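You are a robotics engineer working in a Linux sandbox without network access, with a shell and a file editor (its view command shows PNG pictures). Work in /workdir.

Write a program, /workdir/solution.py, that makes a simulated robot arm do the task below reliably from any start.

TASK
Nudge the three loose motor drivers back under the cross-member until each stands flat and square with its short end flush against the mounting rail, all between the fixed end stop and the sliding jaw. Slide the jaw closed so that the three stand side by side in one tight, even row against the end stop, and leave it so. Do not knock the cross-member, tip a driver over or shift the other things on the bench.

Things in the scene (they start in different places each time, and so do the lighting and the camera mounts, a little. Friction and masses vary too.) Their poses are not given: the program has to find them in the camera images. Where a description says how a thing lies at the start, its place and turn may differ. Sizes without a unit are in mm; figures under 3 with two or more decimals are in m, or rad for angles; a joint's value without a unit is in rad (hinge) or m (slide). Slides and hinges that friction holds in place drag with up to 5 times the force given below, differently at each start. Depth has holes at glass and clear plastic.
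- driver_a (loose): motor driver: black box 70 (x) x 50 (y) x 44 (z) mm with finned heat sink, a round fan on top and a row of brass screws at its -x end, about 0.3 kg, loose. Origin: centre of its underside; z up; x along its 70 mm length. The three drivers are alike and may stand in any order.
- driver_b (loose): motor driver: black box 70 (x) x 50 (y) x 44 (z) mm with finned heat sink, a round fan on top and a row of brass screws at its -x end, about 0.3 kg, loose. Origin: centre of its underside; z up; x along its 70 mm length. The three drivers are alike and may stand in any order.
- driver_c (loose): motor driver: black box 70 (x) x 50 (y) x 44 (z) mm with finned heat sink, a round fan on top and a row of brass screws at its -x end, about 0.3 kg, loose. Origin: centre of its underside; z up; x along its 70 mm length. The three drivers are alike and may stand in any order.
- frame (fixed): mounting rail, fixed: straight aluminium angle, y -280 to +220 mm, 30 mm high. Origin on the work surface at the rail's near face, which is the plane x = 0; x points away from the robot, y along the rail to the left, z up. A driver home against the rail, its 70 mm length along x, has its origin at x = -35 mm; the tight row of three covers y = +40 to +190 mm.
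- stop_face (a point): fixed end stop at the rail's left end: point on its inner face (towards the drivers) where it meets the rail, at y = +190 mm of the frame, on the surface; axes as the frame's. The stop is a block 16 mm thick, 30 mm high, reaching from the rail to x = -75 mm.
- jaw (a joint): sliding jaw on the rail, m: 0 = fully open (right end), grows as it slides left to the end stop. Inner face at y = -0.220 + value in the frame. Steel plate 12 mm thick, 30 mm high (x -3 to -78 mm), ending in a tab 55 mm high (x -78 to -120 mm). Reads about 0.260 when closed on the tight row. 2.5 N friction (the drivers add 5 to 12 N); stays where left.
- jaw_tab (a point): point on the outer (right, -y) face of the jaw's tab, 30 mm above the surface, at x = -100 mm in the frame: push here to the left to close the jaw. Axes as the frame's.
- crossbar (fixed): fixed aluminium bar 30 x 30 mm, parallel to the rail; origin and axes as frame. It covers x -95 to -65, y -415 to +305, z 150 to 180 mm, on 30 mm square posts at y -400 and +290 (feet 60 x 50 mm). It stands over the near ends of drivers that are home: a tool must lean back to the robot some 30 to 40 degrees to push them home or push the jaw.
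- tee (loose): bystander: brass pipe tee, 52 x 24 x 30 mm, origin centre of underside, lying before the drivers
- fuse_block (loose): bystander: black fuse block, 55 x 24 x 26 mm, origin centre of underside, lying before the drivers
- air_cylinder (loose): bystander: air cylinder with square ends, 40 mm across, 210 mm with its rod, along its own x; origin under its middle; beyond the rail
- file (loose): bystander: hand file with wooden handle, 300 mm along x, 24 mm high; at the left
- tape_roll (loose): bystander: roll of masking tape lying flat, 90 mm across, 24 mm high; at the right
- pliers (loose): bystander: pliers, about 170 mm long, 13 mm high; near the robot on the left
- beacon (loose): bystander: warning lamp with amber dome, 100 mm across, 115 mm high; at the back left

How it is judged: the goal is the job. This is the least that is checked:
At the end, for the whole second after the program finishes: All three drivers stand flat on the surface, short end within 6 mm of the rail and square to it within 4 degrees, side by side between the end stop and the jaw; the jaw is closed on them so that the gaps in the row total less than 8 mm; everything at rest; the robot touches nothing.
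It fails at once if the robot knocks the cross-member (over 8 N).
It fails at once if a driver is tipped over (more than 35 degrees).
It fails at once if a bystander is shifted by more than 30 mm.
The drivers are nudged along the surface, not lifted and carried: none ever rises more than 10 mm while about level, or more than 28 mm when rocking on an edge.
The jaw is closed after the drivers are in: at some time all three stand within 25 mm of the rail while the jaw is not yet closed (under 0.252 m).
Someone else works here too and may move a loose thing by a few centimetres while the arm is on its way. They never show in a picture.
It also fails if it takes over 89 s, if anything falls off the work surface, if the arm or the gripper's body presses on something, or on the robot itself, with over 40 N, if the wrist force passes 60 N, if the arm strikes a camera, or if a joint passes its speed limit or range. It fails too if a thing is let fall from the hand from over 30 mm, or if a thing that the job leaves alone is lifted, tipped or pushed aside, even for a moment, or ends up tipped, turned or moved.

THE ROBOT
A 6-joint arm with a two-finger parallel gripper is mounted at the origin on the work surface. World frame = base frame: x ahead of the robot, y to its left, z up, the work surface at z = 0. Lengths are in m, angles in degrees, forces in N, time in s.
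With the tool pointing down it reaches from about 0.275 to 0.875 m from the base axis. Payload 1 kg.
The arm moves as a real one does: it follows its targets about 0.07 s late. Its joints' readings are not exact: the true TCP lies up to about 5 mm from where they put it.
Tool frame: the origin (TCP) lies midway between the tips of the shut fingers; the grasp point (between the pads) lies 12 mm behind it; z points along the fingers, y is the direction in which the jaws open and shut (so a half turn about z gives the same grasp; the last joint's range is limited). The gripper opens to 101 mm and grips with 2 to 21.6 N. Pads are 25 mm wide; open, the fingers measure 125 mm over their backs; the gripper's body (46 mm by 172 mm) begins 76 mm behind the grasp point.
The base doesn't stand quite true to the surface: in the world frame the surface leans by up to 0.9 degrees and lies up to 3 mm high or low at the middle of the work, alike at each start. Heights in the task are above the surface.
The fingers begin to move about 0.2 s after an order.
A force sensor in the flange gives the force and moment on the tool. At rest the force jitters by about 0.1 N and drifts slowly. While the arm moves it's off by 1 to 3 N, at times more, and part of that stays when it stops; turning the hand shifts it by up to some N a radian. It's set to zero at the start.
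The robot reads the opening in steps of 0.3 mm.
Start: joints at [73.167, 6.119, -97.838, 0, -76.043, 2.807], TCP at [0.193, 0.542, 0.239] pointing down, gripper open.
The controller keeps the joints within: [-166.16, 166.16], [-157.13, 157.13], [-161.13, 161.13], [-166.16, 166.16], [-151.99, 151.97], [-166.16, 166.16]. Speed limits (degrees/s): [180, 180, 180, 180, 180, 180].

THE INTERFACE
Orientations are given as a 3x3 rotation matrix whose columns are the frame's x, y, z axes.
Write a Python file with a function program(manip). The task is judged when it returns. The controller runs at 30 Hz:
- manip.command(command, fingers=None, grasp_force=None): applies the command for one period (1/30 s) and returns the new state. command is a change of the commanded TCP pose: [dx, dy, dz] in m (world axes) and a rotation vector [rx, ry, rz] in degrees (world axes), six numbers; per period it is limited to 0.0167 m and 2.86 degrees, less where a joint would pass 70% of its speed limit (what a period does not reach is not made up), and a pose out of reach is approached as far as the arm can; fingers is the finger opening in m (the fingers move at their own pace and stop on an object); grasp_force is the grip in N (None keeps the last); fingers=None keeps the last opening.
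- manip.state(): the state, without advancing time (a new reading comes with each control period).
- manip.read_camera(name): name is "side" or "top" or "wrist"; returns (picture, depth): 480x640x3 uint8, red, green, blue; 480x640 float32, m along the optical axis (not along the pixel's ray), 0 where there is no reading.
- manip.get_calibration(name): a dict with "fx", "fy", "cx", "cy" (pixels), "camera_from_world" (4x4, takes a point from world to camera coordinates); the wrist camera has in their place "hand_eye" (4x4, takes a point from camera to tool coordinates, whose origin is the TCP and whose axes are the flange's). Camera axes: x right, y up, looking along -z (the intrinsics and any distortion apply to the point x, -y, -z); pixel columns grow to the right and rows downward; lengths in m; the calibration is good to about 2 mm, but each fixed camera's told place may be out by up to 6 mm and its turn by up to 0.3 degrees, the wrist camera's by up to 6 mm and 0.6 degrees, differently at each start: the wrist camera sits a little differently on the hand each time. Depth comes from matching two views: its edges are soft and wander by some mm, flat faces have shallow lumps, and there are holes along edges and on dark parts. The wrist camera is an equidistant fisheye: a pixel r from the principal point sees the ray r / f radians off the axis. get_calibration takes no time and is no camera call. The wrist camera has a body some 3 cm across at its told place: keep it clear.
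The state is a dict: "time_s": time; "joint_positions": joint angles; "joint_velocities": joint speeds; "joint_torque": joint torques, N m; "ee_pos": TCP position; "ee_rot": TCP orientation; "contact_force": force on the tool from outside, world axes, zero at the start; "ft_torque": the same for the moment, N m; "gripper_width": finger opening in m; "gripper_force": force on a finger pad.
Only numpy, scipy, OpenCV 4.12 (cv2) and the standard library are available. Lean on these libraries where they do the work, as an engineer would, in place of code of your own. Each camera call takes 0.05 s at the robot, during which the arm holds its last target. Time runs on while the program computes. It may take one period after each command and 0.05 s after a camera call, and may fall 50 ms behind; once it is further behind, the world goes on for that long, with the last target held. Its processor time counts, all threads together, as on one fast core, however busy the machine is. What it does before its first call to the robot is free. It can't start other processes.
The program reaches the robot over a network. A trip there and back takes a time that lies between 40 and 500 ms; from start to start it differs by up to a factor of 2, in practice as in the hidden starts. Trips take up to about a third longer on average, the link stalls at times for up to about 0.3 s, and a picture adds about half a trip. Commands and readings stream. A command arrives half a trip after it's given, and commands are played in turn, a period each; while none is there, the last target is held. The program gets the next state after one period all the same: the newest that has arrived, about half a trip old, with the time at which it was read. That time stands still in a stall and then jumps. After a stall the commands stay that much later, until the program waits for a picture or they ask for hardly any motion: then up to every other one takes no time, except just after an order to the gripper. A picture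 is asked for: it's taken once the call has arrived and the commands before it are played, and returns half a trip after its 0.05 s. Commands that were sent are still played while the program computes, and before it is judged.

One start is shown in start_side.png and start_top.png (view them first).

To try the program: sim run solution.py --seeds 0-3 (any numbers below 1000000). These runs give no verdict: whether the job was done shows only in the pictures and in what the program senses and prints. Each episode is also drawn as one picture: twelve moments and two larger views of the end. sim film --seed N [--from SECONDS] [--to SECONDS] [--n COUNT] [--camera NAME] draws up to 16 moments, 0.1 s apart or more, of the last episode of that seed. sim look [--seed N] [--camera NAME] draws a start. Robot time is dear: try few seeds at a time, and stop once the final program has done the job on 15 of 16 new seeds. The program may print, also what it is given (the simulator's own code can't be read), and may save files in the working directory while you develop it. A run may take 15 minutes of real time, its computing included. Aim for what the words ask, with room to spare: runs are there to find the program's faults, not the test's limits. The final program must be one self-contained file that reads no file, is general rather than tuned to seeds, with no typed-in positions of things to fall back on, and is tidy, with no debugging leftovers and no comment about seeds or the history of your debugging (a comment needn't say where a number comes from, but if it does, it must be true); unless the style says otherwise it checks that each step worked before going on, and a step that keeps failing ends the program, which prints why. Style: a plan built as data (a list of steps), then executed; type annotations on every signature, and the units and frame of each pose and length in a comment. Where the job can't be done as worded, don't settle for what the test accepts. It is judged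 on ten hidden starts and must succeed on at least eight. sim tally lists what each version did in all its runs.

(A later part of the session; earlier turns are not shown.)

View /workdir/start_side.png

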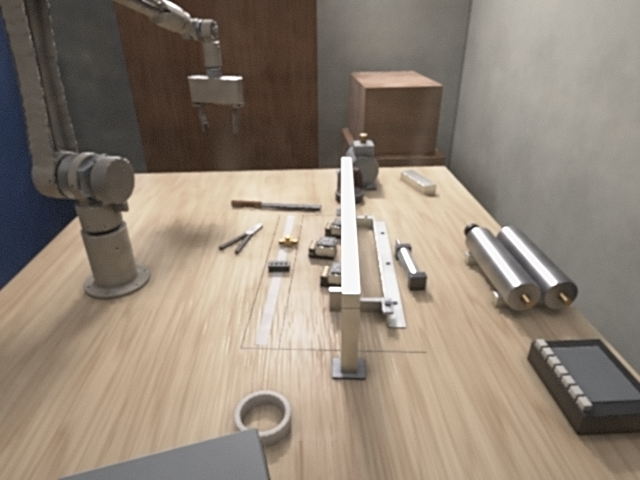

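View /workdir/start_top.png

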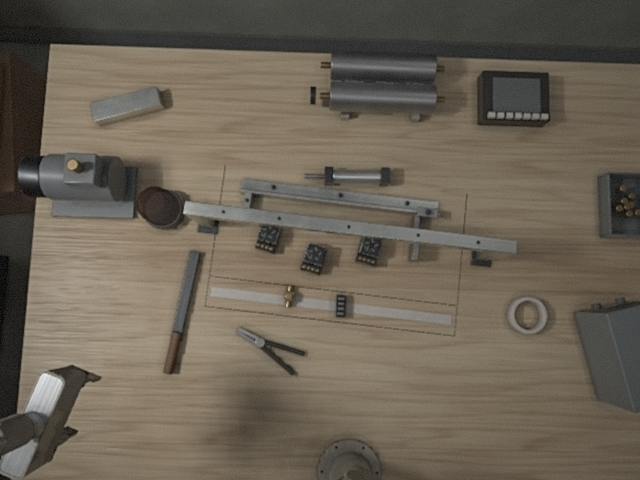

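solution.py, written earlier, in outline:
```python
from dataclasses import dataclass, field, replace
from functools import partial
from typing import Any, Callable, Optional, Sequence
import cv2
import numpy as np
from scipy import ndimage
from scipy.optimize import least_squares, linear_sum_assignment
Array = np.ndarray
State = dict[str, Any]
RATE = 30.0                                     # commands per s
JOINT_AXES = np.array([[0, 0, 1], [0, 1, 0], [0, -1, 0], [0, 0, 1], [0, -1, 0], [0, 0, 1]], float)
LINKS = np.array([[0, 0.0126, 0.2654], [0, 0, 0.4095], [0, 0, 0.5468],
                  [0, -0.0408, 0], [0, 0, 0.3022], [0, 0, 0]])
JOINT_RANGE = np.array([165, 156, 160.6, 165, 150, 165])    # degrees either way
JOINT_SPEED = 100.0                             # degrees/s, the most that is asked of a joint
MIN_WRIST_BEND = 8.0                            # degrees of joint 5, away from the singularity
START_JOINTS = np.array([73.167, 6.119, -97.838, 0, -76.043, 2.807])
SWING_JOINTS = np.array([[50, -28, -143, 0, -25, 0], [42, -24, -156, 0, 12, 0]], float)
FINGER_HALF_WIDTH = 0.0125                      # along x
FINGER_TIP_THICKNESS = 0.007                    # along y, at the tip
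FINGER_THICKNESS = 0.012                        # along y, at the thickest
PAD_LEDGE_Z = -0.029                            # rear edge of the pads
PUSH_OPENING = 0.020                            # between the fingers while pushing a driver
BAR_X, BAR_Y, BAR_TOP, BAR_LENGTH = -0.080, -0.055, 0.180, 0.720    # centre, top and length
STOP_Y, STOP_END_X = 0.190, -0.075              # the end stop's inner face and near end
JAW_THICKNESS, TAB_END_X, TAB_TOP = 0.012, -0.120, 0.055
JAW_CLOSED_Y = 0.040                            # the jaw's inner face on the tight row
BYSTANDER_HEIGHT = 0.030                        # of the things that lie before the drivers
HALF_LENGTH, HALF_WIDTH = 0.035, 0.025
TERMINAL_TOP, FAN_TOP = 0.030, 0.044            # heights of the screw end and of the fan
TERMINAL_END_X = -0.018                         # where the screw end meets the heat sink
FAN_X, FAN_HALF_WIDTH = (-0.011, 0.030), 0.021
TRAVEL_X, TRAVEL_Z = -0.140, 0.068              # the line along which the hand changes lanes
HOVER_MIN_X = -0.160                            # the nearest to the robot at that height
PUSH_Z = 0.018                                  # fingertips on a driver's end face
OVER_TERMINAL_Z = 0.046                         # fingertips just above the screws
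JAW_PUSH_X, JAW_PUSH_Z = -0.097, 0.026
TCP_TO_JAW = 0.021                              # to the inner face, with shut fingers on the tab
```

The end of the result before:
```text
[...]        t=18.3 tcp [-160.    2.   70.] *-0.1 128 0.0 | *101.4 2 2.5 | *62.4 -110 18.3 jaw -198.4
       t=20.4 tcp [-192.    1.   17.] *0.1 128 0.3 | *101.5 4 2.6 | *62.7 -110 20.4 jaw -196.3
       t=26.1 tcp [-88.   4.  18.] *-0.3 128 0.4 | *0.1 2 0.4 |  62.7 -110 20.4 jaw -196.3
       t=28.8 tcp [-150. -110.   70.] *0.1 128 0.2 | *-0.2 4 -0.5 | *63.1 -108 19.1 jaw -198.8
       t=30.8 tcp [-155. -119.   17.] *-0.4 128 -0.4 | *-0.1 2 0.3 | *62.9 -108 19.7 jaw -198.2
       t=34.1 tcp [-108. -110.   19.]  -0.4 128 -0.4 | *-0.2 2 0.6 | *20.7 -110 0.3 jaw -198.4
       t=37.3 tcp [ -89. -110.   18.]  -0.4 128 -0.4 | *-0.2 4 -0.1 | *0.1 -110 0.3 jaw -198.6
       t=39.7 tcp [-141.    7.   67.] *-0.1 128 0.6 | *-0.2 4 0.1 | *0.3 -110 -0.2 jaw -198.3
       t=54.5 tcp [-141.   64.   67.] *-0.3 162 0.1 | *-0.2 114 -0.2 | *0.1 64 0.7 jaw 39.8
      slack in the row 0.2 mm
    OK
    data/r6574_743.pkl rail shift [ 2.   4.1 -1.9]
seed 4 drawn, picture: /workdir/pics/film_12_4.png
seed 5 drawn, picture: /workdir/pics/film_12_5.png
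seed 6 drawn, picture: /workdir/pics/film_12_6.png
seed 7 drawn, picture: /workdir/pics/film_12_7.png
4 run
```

```bash
cd /workdir; cat > cmp.py <<'E'
import pickle,sys,numpy as np,cv2
out=[]
for f in sys.argv[1:]:
    d=pickle.load(open(f,'rb'));T=[p for p in d['pics'] if p[0]=='top'];W=[p for p in d['pics'] if p[0]=='wrist']
    a,b=[cv2.cvtColor(p[1],cv2.COLOR_RGB2GRAY) for p in (T[0],T[-1])]
    im=np.dstack([b,b,a])[110:420,70:600]; im=cv2.convertScaleAbs(im,alpha=1.5)
    out.append(np.hstack([im,W[-1][1][110:420,150:500,::-1]]))
if len(out)%2: out.append(out[0]*0)
cv2.imwrite('w.png',np.vstack([np.hstack(out[i:i+2]) for i in range(0,len(out),2)]))
E
python3 cmp.py data/r*.pkl; sim tally
```

View /workdir/w.png

```text
version 1, probe.py: 4 runs, on seeds 0-3; peak wrist force 0 N, highest fall 0 mm, largest shift of a thing to be left alone 0 mm
version 2, probe2.py: 1 runs, on seeds 0; peak wrist force 1 N, highest fall 0 mm, largest shift of a thing to be left alone 0 mm
version 3, probe3.py: 1 runs, on seeds 1; peak wrist force 24 N, highest fall 0 mm, largest shift of a thing to be left alone 0 mm
version 4, dev.py: 2 runs, on seeds 2-3; peak wrist force 22 N, highest fall 0 mm, largest shift of a thing to be left alone 0 mm
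version 5, dev.py: 4 runs, on seeds 4-7; peak wrist force 26 N, highest fall 0 mm, largest shift of a thing to be left alone 0 mm
The program as it stands hasn't run.
```

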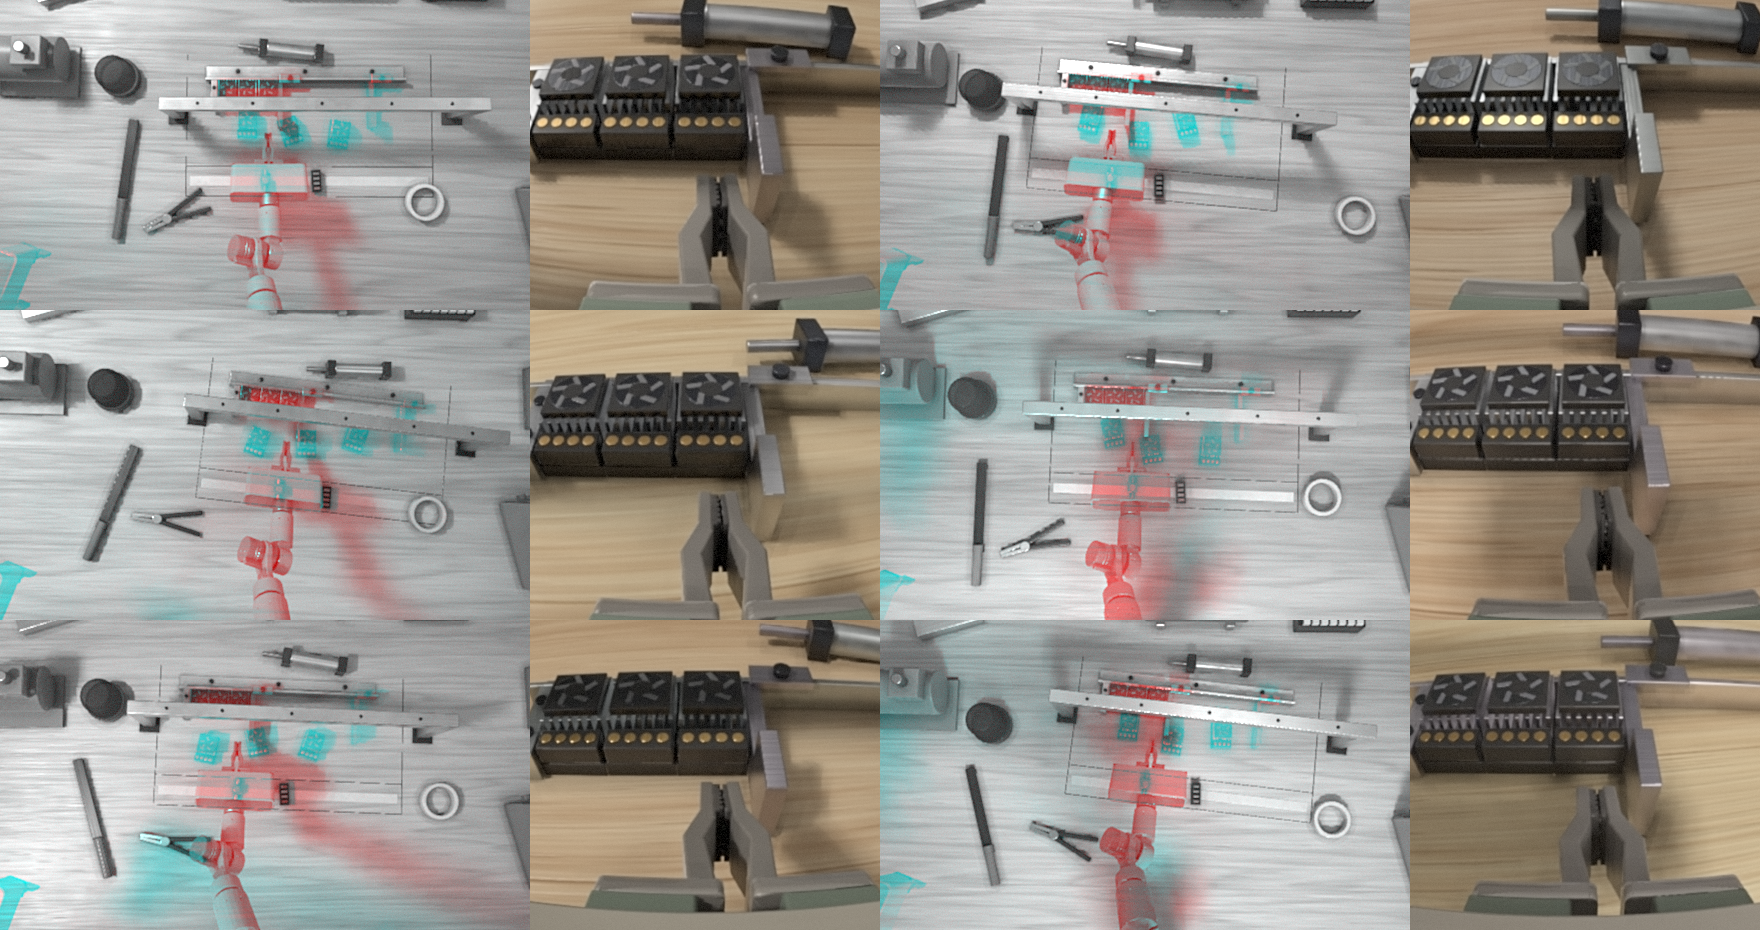

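```bash
cd /workdir; cat > hookA.py <<'E'
def HOOK(job,plan):
    def shove():
        d=job.scene.drivers[0]; job.hover(d.x-.055,d.y); job.look(); d=job.scene.drivers[0]
        s=job.side_stroke(d,-1,STOP_END_X,0.030); job.hover(*s.start[:2])
        for p in s.way_down(): job.go(p,NEAR_SPEED)
        job.push(s); job.rise()
        a,b,c=job.scene.drivers
        job.scene.drivers=[a,replace(b,x=b.x+.035),replace(c,y=c.y+.035)]
    plan.insert(5,Step('shove',shove,1))
    cs=job.candidate_strokes
    job.candidate_strokes=lambda i: cs(i)[1:] if i==1 and job.scene.drivers[1].gap()>.085 else cs(i)
    global TIME_LIMIT; TIME_LIMIT=100
    return plan
E
cat > hookB.py <<'E'
def HOOK(job,plan):
    es=job.end_stroke; home=Driver.is_home
    def short(d,lane):
        s=es(d,lane)
        if s.seat is not None and d.y<0.07: s.seat=None; s.path[-1][0]-=0.004 if d.y>-.05 else 0.008
        return s
    job.end_stroke=short; Driver.is_home=lambda d:d.gap()<.016 and abs(d.yaw)<4
    def undo(): job.end_stroke=es; Driver.is_home=home
    plan.insert(len(plan)-1,Step('undo',undo,1))
    return plan
E
cat solution.py devtail.py hookA.py > devA.py; cat solution.py devtail.py hookB.py > devB.py; sim run devA.py --seeds 5 | grep -v '^      driver'; sim run devB.py --seeds 4| grep -v '^      driver'
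cat > sw.py <<'E'
from solution import *
import itertools
def dist(P,lo,hi): return np.linalg.norm(np.maximum(0,np.maximum(np.array(lo)-P,P-hi)),axis=1).min()
H=np.array([[x,y,z] for x in(-.0125,.0125) for y in(-.03,.03) for z in(0,-.04)]+[[x,y,z] for x in(-.023,.023) for y in np.linspace(-.086,.086,7) for z in(-.088,-.15)]+[[.09,0,-.148],[.075,0,-.13]])
for x,y,yaw in itertools.product((.63,.70),(-.09,.09),(-9,9)):
    F=Pose(turn([0,0,yaw]),np.array([x,y,0]));g=F.then(hand_pose(np.array([TRAVEL_X-.01,.07,TRAVEL_Z+.01])));q=inverse_kinematics(g,np.array([15.0,-10,-150,25,20,-20]))
    if q is None: print(x,y,yaw,'no ik');continue
    W=[START_JOINTS,*SWING_JOINTS,q];P=np.vstack([F.to_local(forward_kinematics(a+k*(b-a))[0].to_parent(H)) for a,b in zip(W,W[1:]) for k in np.linspace(0,1,30)])
    print(x,y,yaw,q.round(),'bar %.3f post %.3f zmin %.3f'%(dist(P,[-.095,-.415,.15],[-.065,.305,.18]),dist(P,[-.095,.275,0],[-.065,.305,.18]),P[:,2].min()))
E
python3 sw.py
```

```text
seed 5: stopped at 89.00 s: out of time (89.0 s, 3.3 s of it while the program computed)
  peaks (forces smoothed over 0.04 s; joint_speed as a share of its limit): {'wrist_N': 8.51, 'joint_speed': 0.31}
  printed:
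    survey the bench: done at 0.1 s
    calibrate the wrist camera: done at 0.6 s
       top [ 0.672  0.041 -0.002] -3.1 111.1 144 -20.0 | 87.8 24 12.0 | 91.1 -118 -20.0 jaw -215.1 cam [-3.1 -1.7 -4.5] trip 0.55
    info: done at 0.6 s
    lean in: done at 4.7 s
    register the fixture: done at 5.2 s
       t=6.6 tcp [-160.  144.   68.] *113.0 144 -10.3 | *92.1 18 13.9 |  91.1 -118 -20.0 jaw -215.1
    shove: done at 11.3 s
       t=12.6 tcp [-160.  144.   68.]  115.3 180 -8.0 | *92.3 18 14.2 |  91.1 -83 -20.0 jaw -215.1
       t=14.2 tcp [-139.  238.   69.]  115.3 180 -8.0 |  92.3 18 14.2 |  91.1 -83 -20.0 jaw -215.1
       t=16.2 tcp [-132.  238.   18.]  115.3 180 -8.0 |  92.3 18 14.2 |  91.1 -83 -20.0 jaw -215.1
       t=18.3 tcp [-132.  213.   18.]  115.3 180 -8.0 |  92.3 18 14.2 |  91.1 -83 -20.0 jaw -215.1
       t=20.1 tcp [-140.  237.   69.]  111.1 158 4.0 |  92.3 18 14.2 |  91.1 -83 -20.0 jaw -215.1
       t=21.5 tcp [-161.  156.   68.] *109.8 158 6.0 | *92.2 18 13.1 |  91.1 -83 -20.0 jaw -215.1
    seat the left driver: try 1 of 3 failed: no room or no reach to push the driver 109.8 mm from the rail at y 158 mm, turned 6.0 deg
       t=22.7 tcp [-160.  158.   68.] *109.4 156 5.9 | *92.1 18 13.1 |  91.1 -83 -20.0 jaw -215.1
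       t=24.9 tcp [-200.  152.   18.] *109.7 156 6.4 | *92.7 18 14.8 |  91.1 -83 -20.0 jaw -215.1
       t=29.5 tcp [-103.  156.   18.] *14.7 156 -0.4 |  92.7 18 14.8 |  91.1 -83 -20.0 jaw -215.1
       t=31.2 tcp [-140.  156.   68.] *14.4 156 -0.3 | *92.9 20 9.0 |  91.1 -83 -20.0 jaw -215.1
       t=35.1 tcp [-66. 156.  52.] *10.8 156 -0.4 |  92.9 20 9.0 |  91.1 -83 -20.0 jaw -215.1
       t=38.3 tcp [-144.  156.   63.] *10.8 156 -0.3 | *92.6 18 13.8 |  91.1 -83 -20.0 jaw -215.1
       t=39.8 tcp [-140.  156.   68.] *10.8 156 0.7 |  92.6 18 13.8 |  91.1 -83 -20.0 jaw -215.1
       t=42.2 tcp [-100.  156.   18.] *10.7 156 -0.3 |  92.6 18 13.8 |  91.1 -83 -20.0 jaw -215.1
       t=43.9 tcp [-140.  156.   68.] *10.7 156 0.0 |  92.6 18 13.8 |  91.1 -83 -20.0 jaw -215.1
       t=47.9 tcp [-62. 156.  52.] *7.0 156 -0.9 |  92.6 18 13.8 |  91.1 -83 -20.0 jaw -215.1
    seat the left driver: try 2 of 3 failed: the driver is still 7.0 mm from the rail at y 156 mm, turned -0.9 deg
       t=51.8 tcp [-144.  156.   63.] *6.9 156 -0.6 | *92.7 20 11.4 |  91.1 -83 -20.0 jaw -215.1
       t=53.2 tcp [-140.  156.   68.] *7.0 156 -0.1 |  92.7 20 11.4 |  91.1 -83 -20.0 jaw -215.1
       t=57.4 tcp [-58. 157.  52.] *2.9 158 -1.0 |  92.7 20 11.4 |  91.1 -83 -20.0 jaw -215.1
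    seat the left driver: done at 57.4 s
       t=61.6 tcp [-165.   20.   63.] *3.1 158 -1.7 | *93.0 20 13.4 | *95.2 -118 -17.9 jaw -217.2
       t=62.8 tcp [-152.   17.   67.] *2.9 158 -1.2 | *92.8 20 13.8 | *95.1 -118 -16.7 jaw -216.9
       t=65.8 tcp [-146.   17.   52.] *2.9 156 0.4 | *87.5 18 12.8 | *95.1 -118 -17.5 jaw -216.9
       t=68.7 tcp [-151.   15.   61.] *2.9 158 -0.4 | *92.7 22 17.7 | *95.0 -118 -17.6 jaw -215.3
       t=70.0 tcp [-152.   19.   68.] *2.7 158 -1.1 | *92.4 22 17.6 | *95.1 -118 -17.3 jaw -216.8
       t=73.0 tcp [-146.   19.   52.] *2.8 158 0.0 | *87.7 20 15.3 | *95.2 -118 -18.0 jaw -216.8
       t=75.8 tcp [-152.   16.   62.] *2.7 158 -0.4 | *90.5 22 17.7 | *94.9 -118 -17.3 jaw -216.0
       t=77.1 tcp [-149.   19.   68.] *2.8 156 -1.1 | *90.3 22 18.5 | *95.2 -118 -17.3 jaw -216.4
       t=80.1 tcp [-144.   19.   52.] *3.0 156 -0.1 | *85.5 20 14.9 | *95.6 -120 -17.6 jaw -216.4
       t=83.1 tcp [-149.   17.   62.] *2.8 156 -0.5 | *92.4 24 22.2 | *95.0 -118 -17.0 jaw -215.3
    seat the middle driver: try 1 of 3 failed: the driver is still 92.4 mm from the rail at y 24 mm, turned 22.2 deg
       t=85.1 tcp [-160.   24.   68.] *2.8 156 -2.1 | *92.7 24 23.7 | *95.3 -118 -18.0 jaw -217.6
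       t=88.1 tcp [-147.   20.   51.] *3.1 156 -0.1 | *85.4 22 20.1 | *95.8 -120 -17.7 jaw -217.6
    data/r6717_406.pkl rail shift [2.3 5.1 0.7]
seed 5 drawn, picture: /workdir/pics/film_13_5.png
1 run
seed 4: ran (65.67 s, 2.33 s of it while the program computed)
  peaks (forces smoothed over 0.04 s; joint_speed as a share of its limit): {'wrist_N': 16.34, 'joint_speed': 0.35}
  printed:
    survey the bench: done at 0.3 s
    calibrate the wrist camera: done at 0.5 s
       top [ 0.691 -0.033 -0.002] -6.0 63.0 132 0.0 | 89.3 16 -8.0 | 59.1 -104 4.0 jaw -181.3 cam [-0.5 -0.3 -6.1] trip 0.54
    info: done at 0.5 s
    lean in: done at 4.7 s
    register the fixture: done at 5.2 s
       t=6.8 tcp [-154.  132.   68.] *66.5 130 -2.2 | *91.0 14 -5.0 | *61.7 -104 4.6 jaw -181.3
       t=8.7 tcp [-156.  132.   18.] *66.5 130 -0.9 | *91.3 14 -5.2 |  61.7 -104 4.6 jaw -181.3
       t=13.4 tcp [-89. 130.  18.] *-0.2 130 0.1 |  91.3 14 -5.2 |  61.7 -104 4.6 jaw -181.3
    seat the left driver: done at 13.4 s
       t=16.1 tcp [-159.   14.   69.] *-0.6 130 0.5 | *90.9 14 -6.8 | *61.6 -104 3.8 jaw -181.0
       t=18.1 tcp [-182.   18.   17.] *-0.3 130 1.1 | *91.1 14 -5.3 | *61.4 -104 3.7 jaw -179.2
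       t=22.6 tcp [-103.   14.   18.] *-0.1 130 0.5 | *15.0 16 0.1 |  61.4 -104 3.7 jaw -179.2
    seat the middle driver: done at 22.6 s
       t=25.2 tcp [-150. -104.   69.] *-0.7 130 0.1 | *14.8 14 0.8 | *61.3 -104 4.5 jaw -182.3
       t=27.1 tcp [-152. -107.   18.] *-0.2 130 0.4 | *15.0 14 1.4 | *61.5 -104 4.0 jaw -182.0
       t=29.8 tcp [-103. -107.   18.]  -0.2 130 0.4 | *14.9 14 0.1 | *16.6 -106 0.1 jaw -182.3
       t=31.4 tcp [-101. -106.   18.]  -0.2 130 0.4 | *14.9 14 0.5 | *14.2 -106 0.4 jaw -182.4
    seat the right driver: done at 31.4 s
       t=33.8 tcp [-141.   13.   67.] *-0.2 130 0.8 | *15.0 16 0.5 | *14.5 -106 0.4 jaw -180.5
    confirm the drivers: done at 33.8 s
    close the jaw: done at 45.7 s
    undo: done at 45.7 s
       t=46.9 tcp [-142.   65.   68.] *-0.2 164 -0.3 | *15.3 114 -0.5 | *14.5 66 -0.2 jaw 41.3
      slack in the row -1.3 mm
       t=48.4 tcp [-140.  114.   68.] *0.2 164 0.1 | *15.1 114 0.3 | *14.5 66 -0.1 jaw 41.9
       t=50.8 tcp [-104.  114.   18.] *-0.2 164 0.2 | *14.9 116 0.1 | *14.3 66 0.3 jaw 41.9
       t=54.2 tcp [-88. 116.  18.] *-0.3 164 -0.7 | *-0.4 116 0.1 | *14.2 66 -0.3 jaw 42.0
       t=56.3 tcp [-139.   66.   68.] *-0.4 164 0.6 | *-0.4 114 0.5 | *14.1 66 0.5 jaw 41.0
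       t=58.8 tcp [-104.   68.   17.] *-0.3 164 0.3 | *-0.4 114 -0.0 | *14.3 66 0.3 jaw 41.5
       t=61.9 tcp [-88.  69.  19.] *-0.4 164 -0.2 | *-0.2 114 -0.3 | *-0.4 66 0.1 jaw 41.1
    check the row: try 1 of 4 failed: the row was not tight and even
       t=63.7 tcp [-141.   65.   68.] *0.3 164 0.4 | *0.2 114 0.0 | *0.0 66 -0.2 jaw 40.9
      slack in the row -0.9 mm
    check the row: done at 63.7 s
    OK
    data/r6906_327.pkl rail shift [ 5.5  5.4 -0.3]
seed 4 drawn, picture: /workdir/pics/film_14_4.png
1 run
0.63 -0.09 -9 [  12.  -15. -151.   58.   21.  -45.] bar 0.070 post 0.098 zmin 0.068
0.63 -0.09 9 [ -18.  -18. -160.  -56.   28.   37.] bar 0.021 post 0.008 zmin 0.068
0.63 0.09 -9 [  41.   -1. -139.   87.   40.  -53.] bar 0.051 post 0.129 zmin 0.068
0.63 0.09 9 [  26.  -17. -153.   52.   19.  -41.] bar 0.060 post 0.089 zmin 0.068
0.7 -0.09 -9 [  10.   -3. -142.   49.   21.  -37.] bar 0.077 post 0.120 zmin 0.068
0.7 -0.09 9 [ -13.   -5. -150.  -44.   27.   29.] bar 0.048 post 0.050 zmin 0.068
0.7 0.09 -9 [  34.    6. -131.   82.   36.  -53.] bar 0.067 post 0.152 zmin 0.068
0.7 0.09 9 [  22.   -4. -144.   36.   19.  -27.] bar 0.076 post 0.122 zmin 0.068
```

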